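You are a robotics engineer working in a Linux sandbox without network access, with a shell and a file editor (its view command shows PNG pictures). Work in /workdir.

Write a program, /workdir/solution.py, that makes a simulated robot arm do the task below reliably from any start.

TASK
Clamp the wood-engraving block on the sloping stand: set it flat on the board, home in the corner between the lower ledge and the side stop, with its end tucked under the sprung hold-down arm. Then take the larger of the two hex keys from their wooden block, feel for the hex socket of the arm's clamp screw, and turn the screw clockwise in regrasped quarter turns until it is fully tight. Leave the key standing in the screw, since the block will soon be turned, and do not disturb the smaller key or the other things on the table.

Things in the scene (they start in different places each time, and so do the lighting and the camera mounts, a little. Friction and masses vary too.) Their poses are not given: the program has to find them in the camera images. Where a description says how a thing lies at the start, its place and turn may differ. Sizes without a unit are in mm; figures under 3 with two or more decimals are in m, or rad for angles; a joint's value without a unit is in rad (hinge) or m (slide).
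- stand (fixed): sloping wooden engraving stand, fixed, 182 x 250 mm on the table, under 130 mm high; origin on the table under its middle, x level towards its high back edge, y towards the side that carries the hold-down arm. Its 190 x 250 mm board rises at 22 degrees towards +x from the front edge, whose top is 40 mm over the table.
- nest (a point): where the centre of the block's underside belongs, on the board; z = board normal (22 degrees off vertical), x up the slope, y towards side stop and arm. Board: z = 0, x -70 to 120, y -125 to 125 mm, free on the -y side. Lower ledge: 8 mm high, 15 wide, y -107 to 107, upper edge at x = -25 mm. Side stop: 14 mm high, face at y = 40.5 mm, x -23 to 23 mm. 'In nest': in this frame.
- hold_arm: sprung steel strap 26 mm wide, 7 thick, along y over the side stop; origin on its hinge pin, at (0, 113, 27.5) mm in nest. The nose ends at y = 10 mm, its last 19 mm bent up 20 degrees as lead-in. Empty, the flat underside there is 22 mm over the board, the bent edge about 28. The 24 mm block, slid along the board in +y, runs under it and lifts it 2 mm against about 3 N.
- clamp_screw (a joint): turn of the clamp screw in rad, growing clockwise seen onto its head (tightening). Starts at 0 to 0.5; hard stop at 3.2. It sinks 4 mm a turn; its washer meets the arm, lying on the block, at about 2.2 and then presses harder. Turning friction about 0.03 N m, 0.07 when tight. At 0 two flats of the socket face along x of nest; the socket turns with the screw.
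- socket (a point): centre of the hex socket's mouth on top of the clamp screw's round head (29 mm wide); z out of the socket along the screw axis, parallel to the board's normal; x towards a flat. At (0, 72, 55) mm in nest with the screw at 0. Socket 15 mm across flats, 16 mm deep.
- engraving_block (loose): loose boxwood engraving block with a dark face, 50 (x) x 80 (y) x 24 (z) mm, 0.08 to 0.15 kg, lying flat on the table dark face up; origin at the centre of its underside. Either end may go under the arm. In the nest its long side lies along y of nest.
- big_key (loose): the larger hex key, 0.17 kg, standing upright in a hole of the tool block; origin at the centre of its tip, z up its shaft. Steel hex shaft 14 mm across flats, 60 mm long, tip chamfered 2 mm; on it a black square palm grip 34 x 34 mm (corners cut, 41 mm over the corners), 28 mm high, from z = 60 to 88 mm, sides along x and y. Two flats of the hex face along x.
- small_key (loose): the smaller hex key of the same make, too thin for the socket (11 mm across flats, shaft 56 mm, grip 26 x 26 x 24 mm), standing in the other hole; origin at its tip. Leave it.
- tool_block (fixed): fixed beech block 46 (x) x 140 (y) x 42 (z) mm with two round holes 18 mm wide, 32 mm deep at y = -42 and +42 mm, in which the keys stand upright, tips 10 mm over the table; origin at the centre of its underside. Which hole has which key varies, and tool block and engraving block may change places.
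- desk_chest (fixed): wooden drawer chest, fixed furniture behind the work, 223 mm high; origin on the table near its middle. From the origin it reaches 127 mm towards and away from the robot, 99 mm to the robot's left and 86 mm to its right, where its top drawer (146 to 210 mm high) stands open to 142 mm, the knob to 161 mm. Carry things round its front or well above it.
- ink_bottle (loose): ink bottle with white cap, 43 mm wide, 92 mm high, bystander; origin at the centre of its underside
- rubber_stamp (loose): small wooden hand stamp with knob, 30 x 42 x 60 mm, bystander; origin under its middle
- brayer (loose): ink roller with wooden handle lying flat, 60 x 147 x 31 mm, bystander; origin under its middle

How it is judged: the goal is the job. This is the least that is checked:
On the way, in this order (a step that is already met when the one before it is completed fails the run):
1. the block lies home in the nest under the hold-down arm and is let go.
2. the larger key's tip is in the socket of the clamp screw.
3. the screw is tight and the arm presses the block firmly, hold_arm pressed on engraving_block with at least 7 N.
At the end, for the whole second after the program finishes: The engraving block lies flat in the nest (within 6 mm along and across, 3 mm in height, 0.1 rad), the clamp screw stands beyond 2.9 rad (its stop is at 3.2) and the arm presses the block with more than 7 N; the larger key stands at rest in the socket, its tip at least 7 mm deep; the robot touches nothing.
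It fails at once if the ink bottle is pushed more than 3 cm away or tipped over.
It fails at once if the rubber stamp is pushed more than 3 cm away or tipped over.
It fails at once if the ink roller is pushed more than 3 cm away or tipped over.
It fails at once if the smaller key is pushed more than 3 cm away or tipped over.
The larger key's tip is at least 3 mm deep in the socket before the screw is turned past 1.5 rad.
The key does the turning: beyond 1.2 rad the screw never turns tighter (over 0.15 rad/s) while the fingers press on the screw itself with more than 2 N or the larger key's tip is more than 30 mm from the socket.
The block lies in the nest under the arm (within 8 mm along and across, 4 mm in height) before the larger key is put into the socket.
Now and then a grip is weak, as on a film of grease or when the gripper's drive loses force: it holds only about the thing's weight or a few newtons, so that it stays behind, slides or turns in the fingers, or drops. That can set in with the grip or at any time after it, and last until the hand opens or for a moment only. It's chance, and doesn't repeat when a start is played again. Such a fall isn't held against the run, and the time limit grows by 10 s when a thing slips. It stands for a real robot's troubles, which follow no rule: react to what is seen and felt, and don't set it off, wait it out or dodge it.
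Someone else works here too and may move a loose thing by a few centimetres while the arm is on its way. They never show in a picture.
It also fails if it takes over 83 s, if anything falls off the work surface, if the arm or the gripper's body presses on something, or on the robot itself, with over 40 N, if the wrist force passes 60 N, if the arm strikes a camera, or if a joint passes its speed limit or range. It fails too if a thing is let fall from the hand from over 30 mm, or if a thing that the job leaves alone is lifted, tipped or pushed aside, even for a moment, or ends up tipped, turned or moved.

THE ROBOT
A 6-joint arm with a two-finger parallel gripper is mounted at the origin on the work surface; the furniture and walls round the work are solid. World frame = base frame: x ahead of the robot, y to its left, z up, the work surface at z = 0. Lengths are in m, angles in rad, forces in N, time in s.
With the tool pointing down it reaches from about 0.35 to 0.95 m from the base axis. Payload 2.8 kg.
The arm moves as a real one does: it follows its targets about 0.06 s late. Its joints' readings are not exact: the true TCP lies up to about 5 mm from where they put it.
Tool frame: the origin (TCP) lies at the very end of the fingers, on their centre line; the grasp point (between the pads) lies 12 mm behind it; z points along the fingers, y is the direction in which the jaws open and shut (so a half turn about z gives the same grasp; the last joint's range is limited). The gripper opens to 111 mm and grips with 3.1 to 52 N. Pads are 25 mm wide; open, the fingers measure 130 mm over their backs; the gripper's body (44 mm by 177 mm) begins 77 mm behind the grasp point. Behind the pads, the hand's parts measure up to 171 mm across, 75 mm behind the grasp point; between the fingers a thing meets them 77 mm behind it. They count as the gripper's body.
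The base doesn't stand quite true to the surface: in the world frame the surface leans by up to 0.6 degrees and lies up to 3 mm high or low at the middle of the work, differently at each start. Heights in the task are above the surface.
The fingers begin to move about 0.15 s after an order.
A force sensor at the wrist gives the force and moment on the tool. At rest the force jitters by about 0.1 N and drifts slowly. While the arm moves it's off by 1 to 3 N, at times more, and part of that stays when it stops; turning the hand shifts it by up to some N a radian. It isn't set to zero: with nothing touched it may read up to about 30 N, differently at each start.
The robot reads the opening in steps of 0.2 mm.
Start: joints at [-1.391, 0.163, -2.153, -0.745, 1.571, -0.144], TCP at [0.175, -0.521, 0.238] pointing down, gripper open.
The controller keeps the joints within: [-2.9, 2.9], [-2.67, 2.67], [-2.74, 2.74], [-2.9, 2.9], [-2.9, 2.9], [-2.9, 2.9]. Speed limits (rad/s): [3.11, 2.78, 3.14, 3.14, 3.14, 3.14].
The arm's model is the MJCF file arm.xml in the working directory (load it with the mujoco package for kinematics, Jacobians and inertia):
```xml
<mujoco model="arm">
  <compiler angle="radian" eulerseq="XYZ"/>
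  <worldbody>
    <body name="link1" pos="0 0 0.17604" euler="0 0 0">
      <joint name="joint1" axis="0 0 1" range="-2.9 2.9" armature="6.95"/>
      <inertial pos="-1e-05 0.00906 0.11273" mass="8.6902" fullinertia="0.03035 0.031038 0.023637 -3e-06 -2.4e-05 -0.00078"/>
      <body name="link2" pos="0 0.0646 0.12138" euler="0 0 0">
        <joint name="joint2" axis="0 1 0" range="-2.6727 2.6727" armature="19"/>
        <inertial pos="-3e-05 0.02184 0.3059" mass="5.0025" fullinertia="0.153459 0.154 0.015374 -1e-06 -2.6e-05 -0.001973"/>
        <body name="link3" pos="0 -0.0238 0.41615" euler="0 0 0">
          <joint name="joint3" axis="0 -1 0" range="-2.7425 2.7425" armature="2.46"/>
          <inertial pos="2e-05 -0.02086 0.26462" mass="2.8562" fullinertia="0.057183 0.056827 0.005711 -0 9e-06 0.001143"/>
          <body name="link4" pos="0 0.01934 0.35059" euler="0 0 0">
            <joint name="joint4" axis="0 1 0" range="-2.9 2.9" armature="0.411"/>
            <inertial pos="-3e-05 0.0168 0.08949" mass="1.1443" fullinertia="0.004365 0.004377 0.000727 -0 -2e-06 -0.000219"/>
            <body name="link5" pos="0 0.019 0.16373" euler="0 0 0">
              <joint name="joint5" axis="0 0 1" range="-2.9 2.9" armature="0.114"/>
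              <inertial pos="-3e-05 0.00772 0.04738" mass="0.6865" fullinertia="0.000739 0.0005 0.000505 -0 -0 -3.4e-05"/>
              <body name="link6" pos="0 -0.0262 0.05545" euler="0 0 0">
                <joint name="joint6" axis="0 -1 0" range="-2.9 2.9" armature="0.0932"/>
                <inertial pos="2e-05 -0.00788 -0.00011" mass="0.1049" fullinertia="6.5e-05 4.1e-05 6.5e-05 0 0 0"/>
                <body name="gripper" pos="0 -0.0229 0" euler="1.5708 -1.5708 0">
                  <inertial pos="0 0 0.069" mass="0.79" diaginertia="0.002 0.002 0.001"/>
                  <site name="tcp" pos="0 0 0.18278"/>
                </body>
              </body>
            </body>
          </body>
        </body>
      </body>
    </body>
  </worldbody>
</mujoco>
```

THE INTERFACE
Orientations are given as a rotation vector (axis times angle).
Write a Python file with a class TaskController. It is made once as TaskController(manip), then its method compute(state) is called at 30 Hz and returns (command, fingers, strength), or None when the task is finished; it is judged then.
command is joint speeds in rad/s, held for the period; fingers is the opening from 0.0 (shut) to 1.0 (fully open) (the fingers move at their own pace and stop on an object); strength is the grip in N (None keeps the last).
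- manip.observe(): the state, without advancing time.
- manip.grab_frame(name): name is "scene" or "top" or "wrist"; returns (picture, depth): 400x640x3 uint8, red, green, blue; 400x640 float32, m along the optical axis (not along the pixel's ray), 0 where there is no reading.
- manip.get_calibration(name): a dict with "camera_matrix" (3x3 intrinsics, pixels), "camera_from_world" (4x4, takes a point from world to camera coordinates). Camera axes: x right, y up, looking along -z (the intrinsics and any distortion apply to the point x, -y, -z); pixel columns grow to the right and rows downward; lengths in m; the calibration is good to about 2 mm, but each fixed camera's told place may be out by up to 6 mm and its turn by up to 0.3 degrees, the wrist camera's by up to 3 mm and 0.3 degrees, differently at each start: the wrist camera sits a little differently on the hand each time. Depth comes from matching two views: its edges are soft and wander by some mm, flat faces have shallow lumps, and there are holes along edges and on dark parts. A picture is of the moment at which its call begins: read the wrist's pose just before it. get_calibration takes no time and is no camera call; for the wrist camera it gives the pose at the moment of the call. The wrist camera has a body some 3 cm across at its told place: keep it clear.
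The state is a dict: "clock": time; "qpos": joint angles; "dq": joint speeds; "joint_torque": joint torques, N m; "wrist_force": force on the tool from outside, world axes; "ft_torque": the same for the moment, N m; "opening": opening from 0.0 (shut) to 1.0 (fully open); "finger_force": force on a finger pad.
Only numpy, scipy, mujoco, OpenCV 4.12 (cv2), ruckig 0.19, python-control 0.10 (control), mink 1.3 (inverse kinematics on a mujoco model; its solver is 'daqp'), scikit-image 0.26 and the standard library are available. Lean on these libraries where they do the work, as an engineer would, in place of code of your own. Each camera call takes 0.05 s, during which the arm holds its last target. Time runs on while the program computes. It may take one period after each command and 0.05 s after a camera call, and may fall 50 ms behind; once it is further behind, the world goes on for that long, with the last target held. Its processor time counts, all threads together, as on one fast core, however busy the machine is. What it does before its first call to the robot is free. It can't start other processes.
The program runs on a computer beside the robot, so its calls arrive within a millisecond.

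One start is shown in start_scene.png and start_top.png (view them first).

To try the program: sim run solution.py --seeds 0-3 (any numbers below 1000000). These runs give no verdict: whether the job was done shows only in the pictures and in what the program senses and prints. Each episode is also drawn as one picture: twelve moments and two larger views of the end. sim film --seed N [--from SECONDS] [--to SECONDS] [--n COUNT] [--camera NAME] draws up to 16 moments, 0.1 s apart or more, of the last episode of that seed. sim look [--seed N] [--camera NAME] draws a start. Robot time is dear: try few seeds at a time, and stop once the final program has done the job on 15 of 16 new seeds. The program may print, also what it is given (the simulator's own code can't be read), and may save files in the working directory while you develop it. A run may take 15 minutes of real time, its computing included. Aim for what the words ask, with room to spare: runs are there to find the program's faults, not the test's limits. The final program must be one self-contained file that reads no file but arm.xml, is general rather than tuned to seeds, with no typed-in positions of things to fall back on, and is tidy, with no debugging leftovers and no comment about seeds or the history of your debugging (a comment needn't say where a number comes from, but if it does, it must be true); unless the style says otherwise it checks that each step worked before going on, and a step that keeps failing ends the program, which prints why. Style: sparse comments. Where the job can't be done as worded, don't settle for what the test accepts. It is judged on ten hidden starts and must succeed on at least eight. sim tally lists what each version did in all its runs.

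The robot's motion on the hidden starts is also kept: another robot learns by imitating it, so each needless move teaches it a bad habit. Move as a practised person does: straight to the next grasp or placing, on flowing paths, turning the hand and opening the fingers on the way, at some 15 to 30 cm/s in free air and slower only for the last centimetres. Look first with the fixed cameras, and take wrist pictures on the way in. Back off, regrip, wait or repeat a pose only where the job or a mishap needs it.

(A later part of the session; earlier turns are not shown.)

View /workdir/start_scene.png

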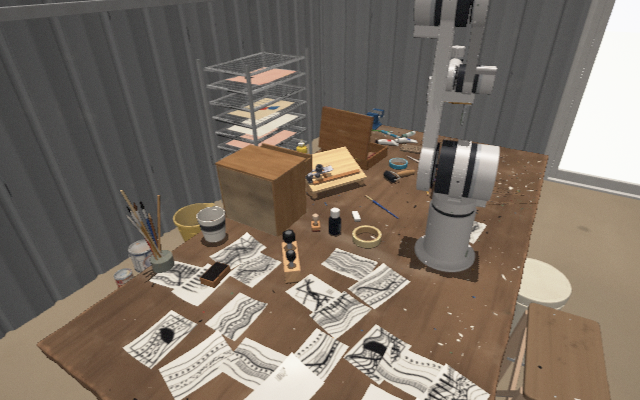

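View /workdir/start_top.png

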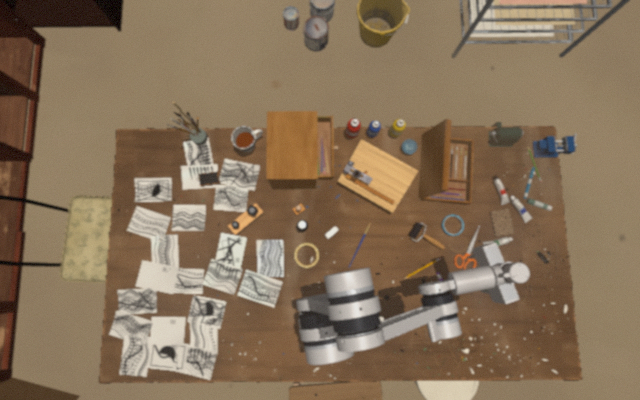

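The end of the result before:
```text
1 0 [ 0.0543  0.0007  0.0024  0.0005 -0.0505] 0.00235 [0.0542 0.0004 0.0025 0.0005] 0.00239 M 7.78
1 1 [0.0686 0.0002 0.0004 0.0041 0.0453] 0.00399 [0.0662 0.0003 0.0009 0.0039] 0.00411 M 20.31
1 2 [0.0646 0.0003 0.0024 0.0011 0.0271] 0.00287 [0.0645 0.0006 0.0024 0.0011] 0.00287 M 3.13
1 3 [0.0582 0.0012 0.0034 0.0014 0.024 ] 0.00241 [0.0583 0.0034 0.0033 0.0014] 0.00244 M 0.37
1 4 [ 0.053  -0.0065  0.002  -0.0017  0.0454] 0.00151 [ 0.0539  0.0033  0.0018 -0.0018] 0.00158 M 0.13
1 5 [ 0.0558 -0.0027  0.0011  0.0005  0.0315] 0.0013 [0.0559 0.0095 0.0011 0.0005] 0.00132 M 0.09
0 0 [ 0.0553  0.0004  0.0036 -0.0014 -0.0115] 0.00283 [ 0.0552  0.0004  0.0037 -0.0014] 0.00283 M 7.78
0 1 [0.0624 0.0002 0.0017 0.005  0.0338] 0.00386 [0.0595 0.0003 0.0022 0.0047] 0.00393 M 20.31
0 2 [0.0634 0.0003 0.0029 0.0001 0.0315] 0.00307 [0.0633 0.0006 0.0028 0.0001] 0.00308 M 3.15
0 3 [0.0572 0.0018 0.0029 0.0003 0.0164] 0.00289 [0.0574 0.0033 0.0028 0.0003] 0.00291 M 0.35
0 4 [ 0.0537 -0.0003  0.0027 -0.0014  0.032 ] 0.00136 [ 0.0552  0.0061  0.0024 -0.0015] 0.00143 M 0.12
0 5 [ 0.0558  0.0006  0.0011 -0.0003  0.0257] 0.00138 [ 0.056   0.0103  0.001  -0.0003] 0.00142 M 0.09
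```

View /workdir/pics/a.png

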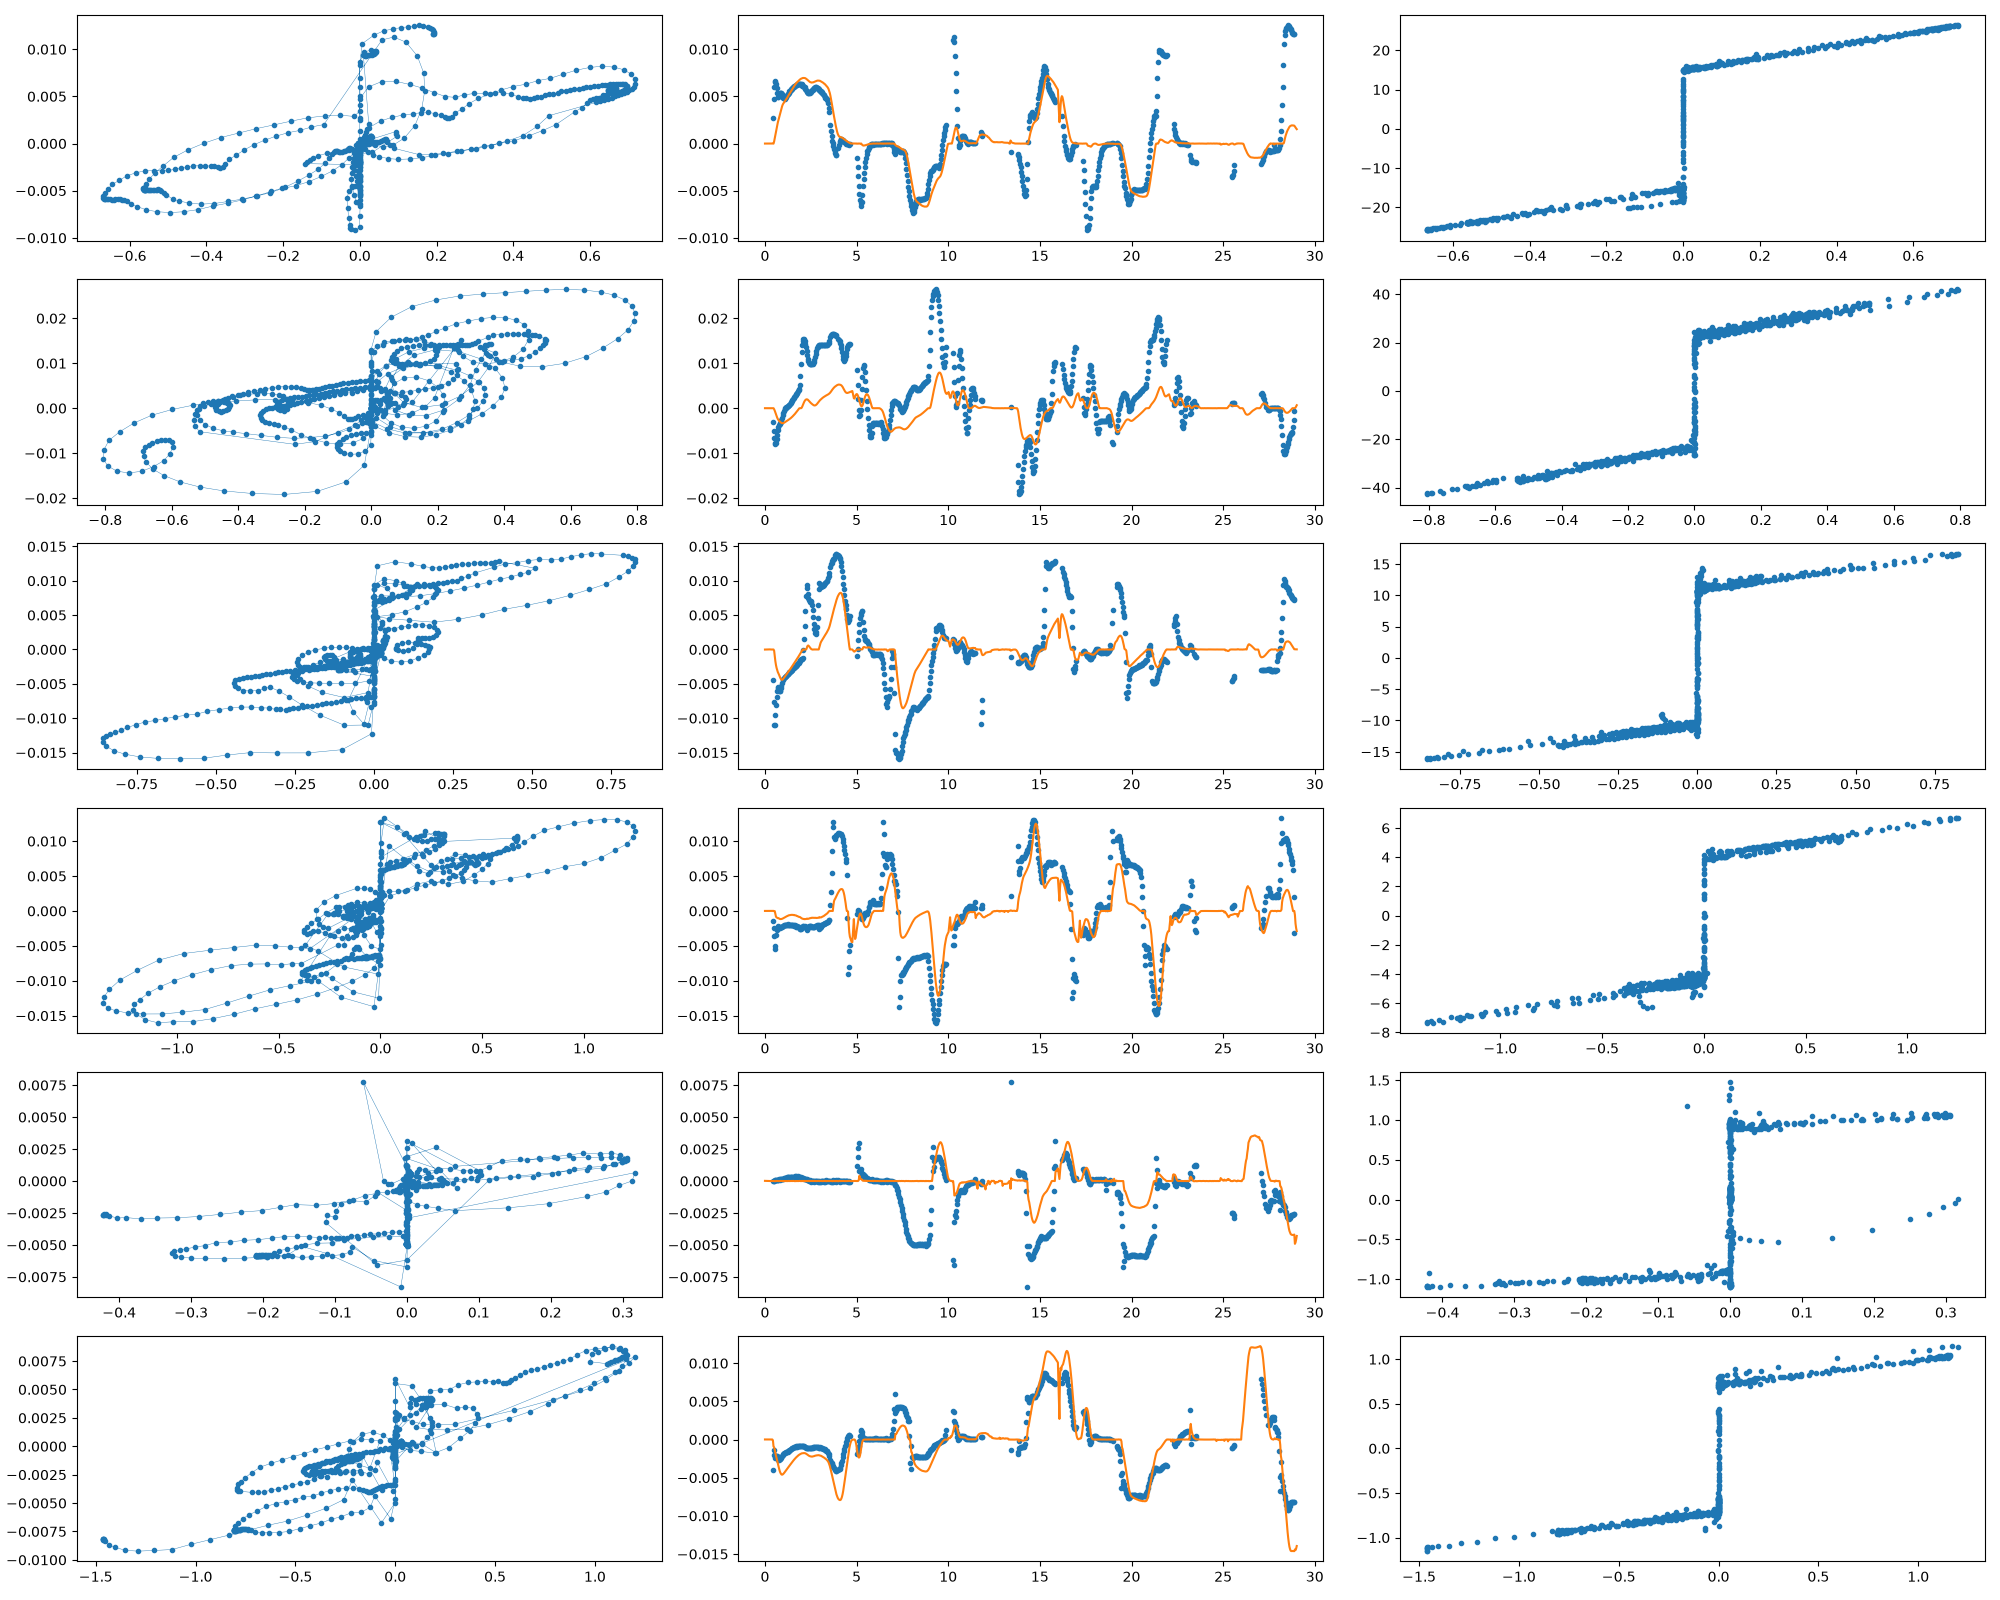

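```bash
cd /workdir; cat > dev/ident2.py <<'E'
import os,sys,pickle; os.chdir('/workdir'); sys.path.insert(0,'.')
from solution import *
import matplotlib; matplotlib.use('Agg'); import matplotlib.pyplot as plt
np.set_printoptions(precision=4,suppress=True,linewidth=200)
M=mujoco.MjModel.from_xml_path('arm.xml'); D=mujoco.MjData(M)
f,a=plt.subplots(6,1,figsize=(20,16))
for c,s in enumerate(sys.argv[1:]):
    L=pickle.load(open(f'data/seed_{s}.pkl','rb'))['log']
    g=lambda k:np.array([l[k] for l in L]); t=g('clock'); q=g('qpos'); dq=g('dq'); qc=np.roll(g('qc'),1,0); tau=g('joint_torque')
    e=qc-q; v=(qc-np.roll(qc,1,0))/DT
    B=[];G=[]
    for i in range(len(t)):
        D.qpos[:]=q[i]; D.qvel[:]=dq[i]; mujoco.mj_forward(M,D); B.append(D.qfrc_bias.copy())
    u=tau-np.array(B)
    ok=np.convolve(np.r_[1,np.diff(t)>.04],np.ones(5),'same')==0; ok[:3]=0
    d=lambda x:np.r_[0,np.diff(x)]
    for j in range(6):
        A=np.c_[d(e[:,j]),d(dq[:,j]),d(v[:,j]),e[:,j]*DT*(abs(e[:,j])<.003)]
        co=least_squares(lambda p:(A@p-d(u[:,j]))[ok],np.zeros(4),loss='soft_l1',f_scale=.1).x
        k=ok&(abs(dq[:,j])>.03); fr=np.linalg.lstsq(np.c_[np.sign(dq[:,j]),dq[:,j],np.ones(len(t))][k],u[k,j],rcond=None)[0]
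        print(s,j,co,np.std((A@co-d(u[:,j]))[ok]),'fric',fr)
        if c==0:
            I=u[:,j]-co[0]*e[:,j]-co[1]*dq[:,j]-co[2]*v[:,j]
            a[j].plot(t[ok],I[ok],'.',t,u[:,j],t,np.clip(e[:,j]*co[0],-2*fr[0],2*fr[0])); a[j].grid()
plt.tight_layout(); plt.savefig('pics/a.png')
E
python dev/ident2.py 1 0
```

View /workdir/pics/a.png

```text
1 0 [2457.587  -151.3031   23.3057 3980.3056] 0.6185170615215718 fric [15.9923 14.4566 -0.0149]
1 1 [4438.3285 -251.2856   18.5107 3930.4208] 1.2362428912961203 fric [22.6018 26.4431  0.4235]
1 2 [2326.2612  -93.5706  -31.4883 1025.6125] 0.4362213188867337 fric [10.5505  7.2172  0.1422]
1 3 [751.8152 -22.5802 -17.3252 419.32  ] 0.16123316167104437 fric [ 4.2277  2.1617 -0.0401]
1 4 [367.2339  -4.8732 -14.2626 319.8617] 0.04067038944776234 fric [ 0.997  -1.0075 -0.0885]
1 5 [209.3967  -6.1237  -4.7917 537.9021] 0.06281563785258826 fric [0.7091 0.3399 0.0024]
0 0 [2662.9924 -155.4677   14.8101 3986.4654] 0.680192852229939 fric [15.2756 15.5849 -0.0121]
0 1 [4311.0717 -244.6955   22.1353 8130.1145] 1.5316885839438796 fric [22.2363 27.2737  0.1116]
0 2 [2335.6695  -93.9535  -31.9885 1120.9916] 0.43708321448082954 fric [10.4143  7.4918  0.2067]
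0 3 [718.8663 -22.4005 -15.398  815.6261] 0.22429805021325605 fric [ 4.2689  2.085  -0.1289]
0 4 [311.5693  -6.4809  -8.6079 467.8756] 0.06305908708632187 fric [0.903  1.374  0.1341]
0 5 [216.5037  -6.0428  -4.8082 654.9774] 0.10132764274726455 fric [0.7162 0.2831 0.0021]
```

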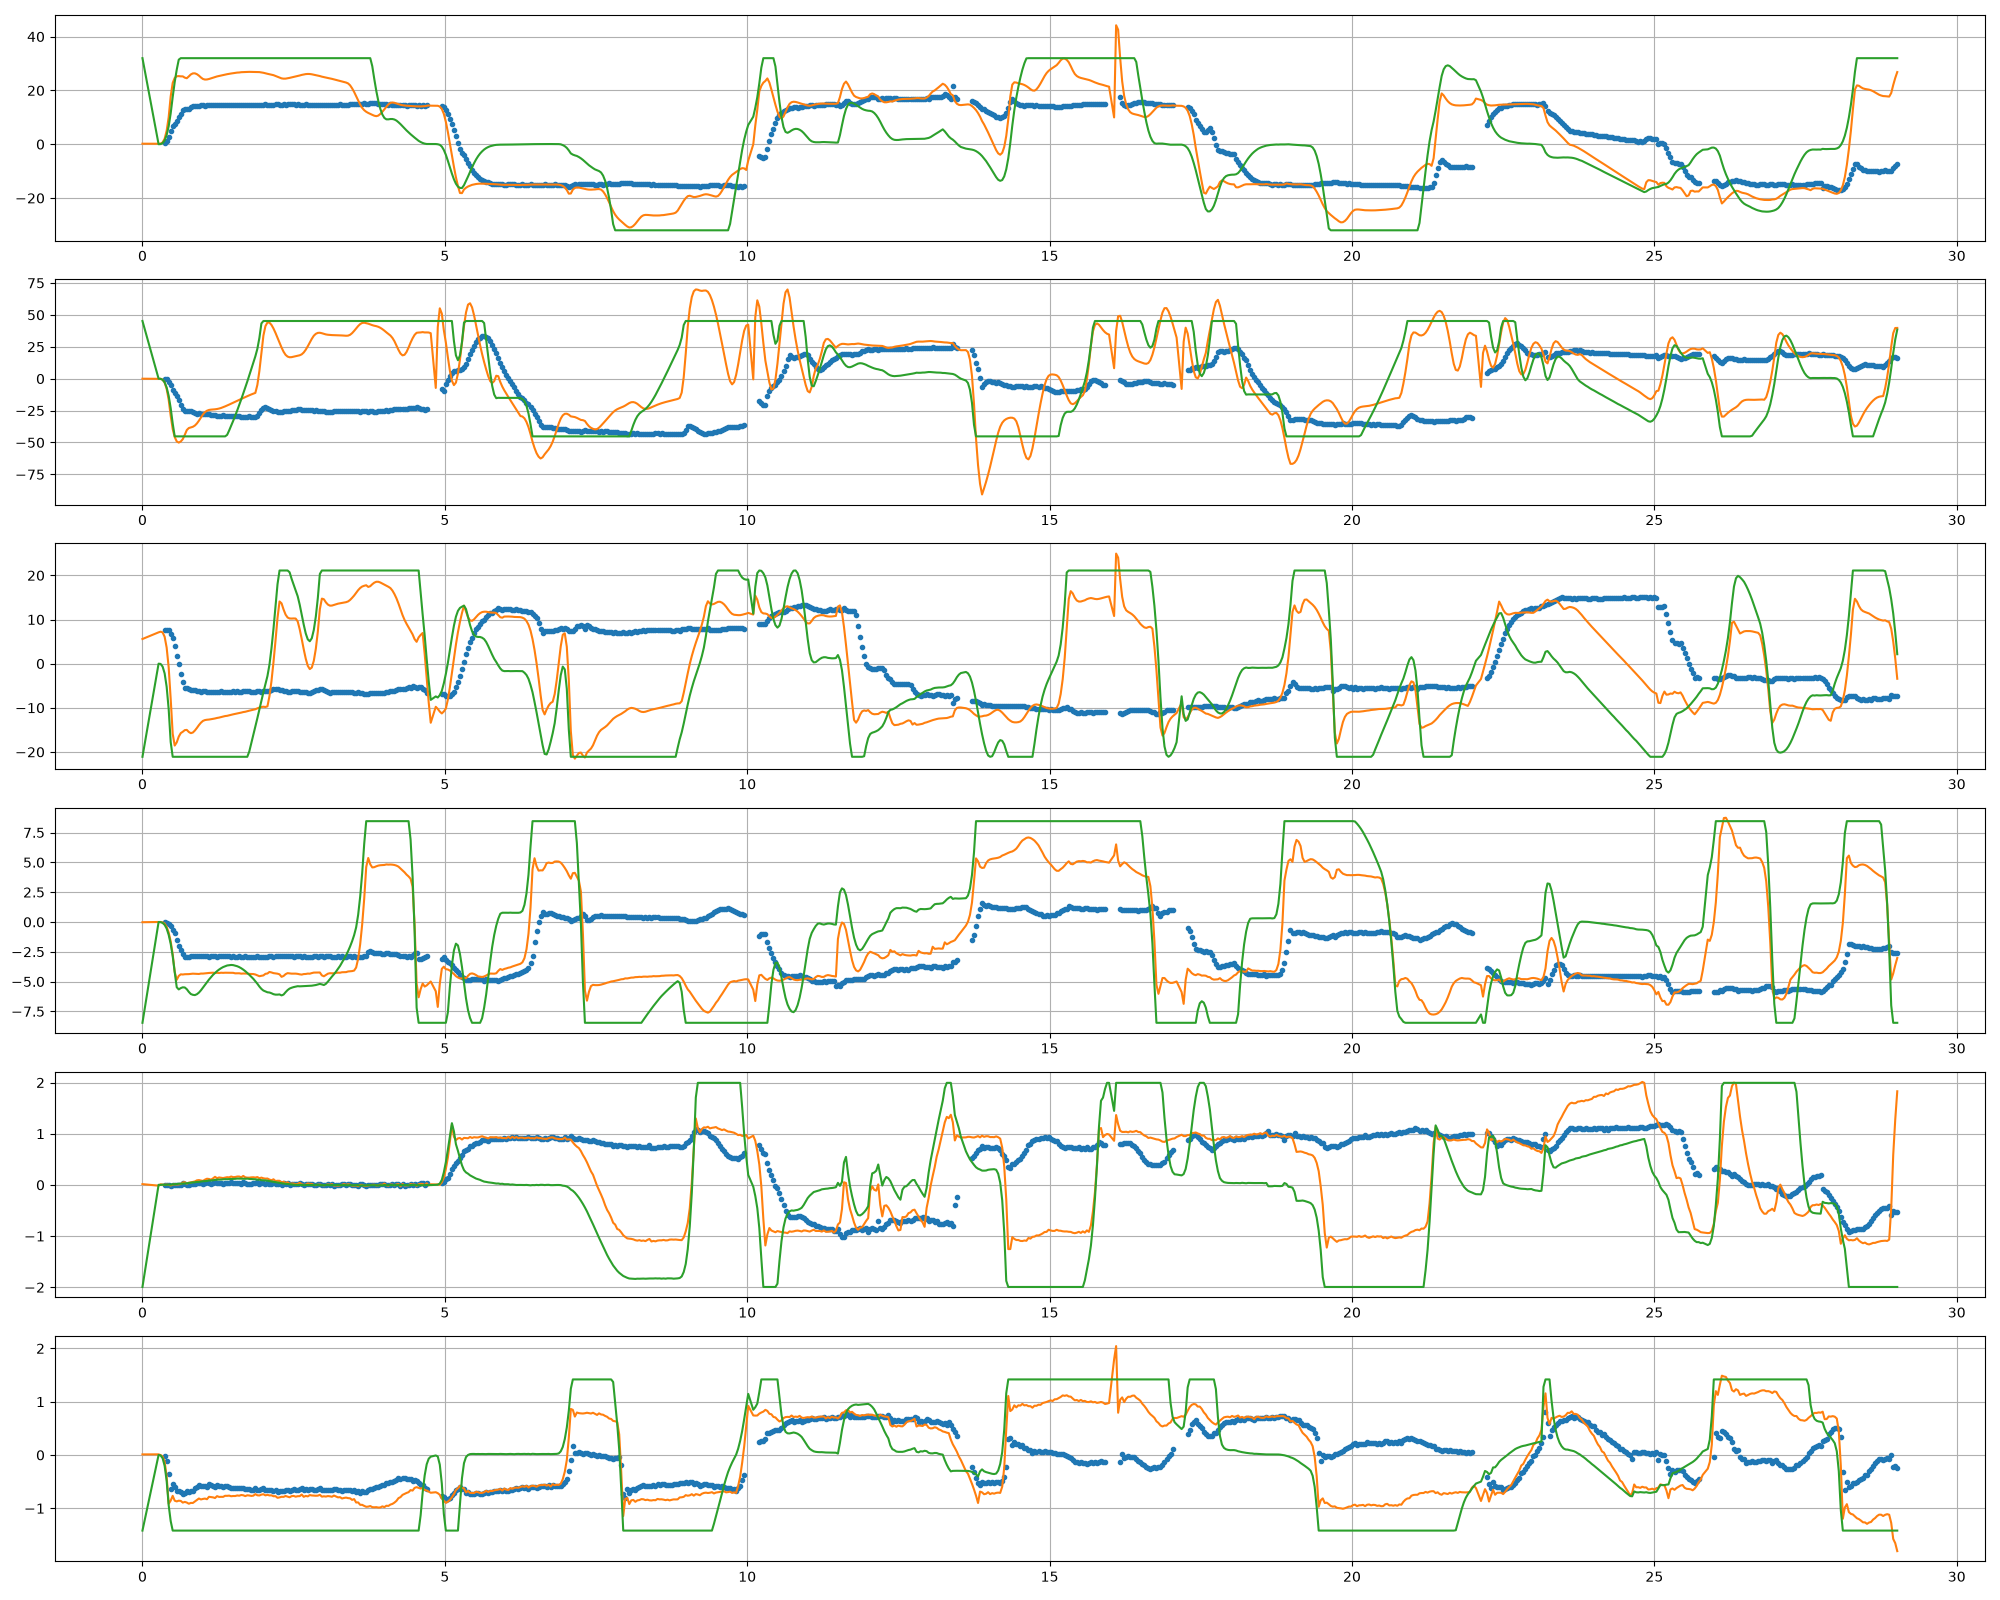

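```bash
cd /workdir; cat > dev/t3.py <<'E'
import os,sys; os.chdir('/workdir'); sys.path.insert(0,'dev')
from t2 import *
def load(s):
    d=pickle.load(open(f'data/seed_{s}.pkl','rb')); V=[]
    for w in d['views']:
        v=View.__new__(View); v.K=w['K']; v.camera=Frame(*w['camera']); v.hand=Frame(*w['hand']); v.colour=w['colour']; v.depth=w['depth']; v.w=w; V.append(v)
    return d,V
def crop(v,p,r,s):
    u,w=v.pixels(p); a=cv2.getRectSubPix(v.colour,(2*r,2*r),(float(u),float(w)))[...,::-1]
    a=(255*(a/255.)**.6).astype('u1')
    d=cv2.getRectSubPix(v.depth,(2*r,2*r),(round(float(u))+.5,round(float(w))+.5)); z=-v.camera.into(p)[2]
    return [cv2.resize(a,(s,s),interpolation=cv2.INTER_CUBIC),cv2.resize(cv2.applyColorMap((np.clip((d-z+.04)/.08,0,1)*255).astype('u1'),cv2.COLORMAP_TURBO),(s,s),interpolation=cv2.INTER_NEAREST)]
if __name__=='__main__':
  rows=[]
  for s in (0,1):
    d,V=load(s); N=Frame(*d['nest']); print([round(v.w['t'],1) for v in V])
    v=V[6]; k=see_key(v,v.w['now'][:3],.03); f=k.moved(z=.088)
    r=[outline(g(v,f,.0299,.0002),key_grip,.0002)[:299,:299] for g in (rgb,hm)]
    v=V[7]; f=see_socket(v,N.moved(0,.072,.055),.006)
    r+=[outline(g(v,f,.0195,.00013),screw_head,.00013)[:299,:299] for g in (rgb,hm)]
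    r+=crop(v,v.hand.out(v.w['point']*.7),45,299)
    rows.append(np.hstack(r))
  cv2.imwrite('pics/a.png',np.vstack(rows))
E
python dev/t3.py
```

View /workdir/pics/a.png

```text
[0.0, 0.0, 4.7, 9.8, 13.4, 15.8, 16.9, 21.7, 24.1, 26.4]
[0.0, 0.0, 4.8, 10.0, 13.5, 16.0, 17.1, 22.1, 25.8]
```

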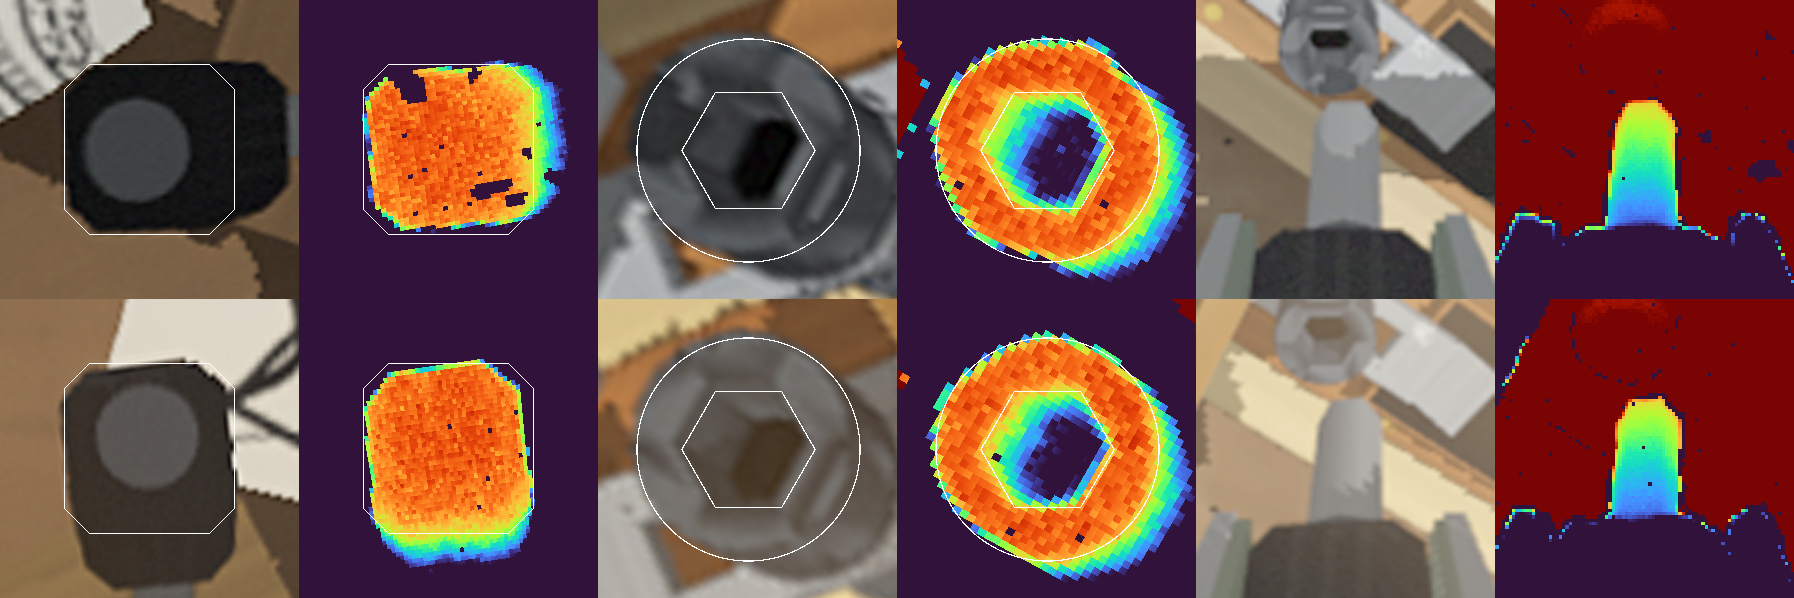

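```bash
cd /workdir; cat > dev/t4.py <<'E'
import os,sys; os.chdir('/workdir'); sys.path.insert(0,'dev')
from t3 import *
import matplotlib; matplotlib.use('Agg'); import matplotlib.pyplot as plt
np.set_printoptions(precision=2,suppress=True,linewidth=200)
f,a=plt.subplots(2,4,figsize=(20,12))
for s in (0,1):
    d,V=load(s)
    for i in (7,8):
        v=V[i]; g=Frame(v.hand.out(v.w['point']),v.hand.R@DOWN@rot(y=-.25)); k=see_held_key(v,g)
        side=Frame(k.out([0,0,.03]),k.R@rot(y=QUARTER))
        h,seen=v.heights(side,.010,.014,.0002)
        print(s,i,[((h>-t)&seen).sum(1).mean()*.2 for t in (.002,.006,.012,.02)],((h>-.006)|~seen).sum(1).mean()*.2)
        p=v.points(k,(-.03,-.03,-.005),(.03,.03,.1))*1e3
        if i==7:
            q=p[abs(p[:,1])<4]; a[s,0].plot(q[:,0],q[:,2],'.',ms=2); q=p[(p[:,2]>8)&(p[:,2]<45)]; a[s,1].plot(q[:,1],q[:,0],'.',ms=2)
            a[s,2].imshow(np.where(seen,h,np.nan),vmin=-.02,vmax=.01); q=p[(p[:,2]>64)&(p[:,2]<82)]; a[s,3].plot(q[:,1],q[:,0],'.',ms=2)
for x in a.ravel(): x.set_aspect('equal'); x.grid()
plt.tight_layout(); plt.savefig('pics/a.png')
E
python dev/t4.py
```

View /workdir/pics/a.png

```text
0 7 [np.float64(14.421782178217823), np.float64(14.572277227722774), np.float64(15.27722772277228), np.float64(15.300990099009901)] 16.453465346534653
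0 8 [np.float64(15.384158415841586), np.float64(17.871287128712872), np.float64(19.48910891089109), np.float64(20.10693069306931)] 19.243564356435645
1 7 [np.float64(14.409900990099011), np.float64(14.617821782178218), np.float64(14.94851485148515), np.float64(15.154455445544555)] 16.792079207920793
1 8 [np.float64(14.611881188118813), np.float64(17.02970297029703), np.float64(18.679207920792077), np.float64(19.344554455445547)] 17.485148514851485
```

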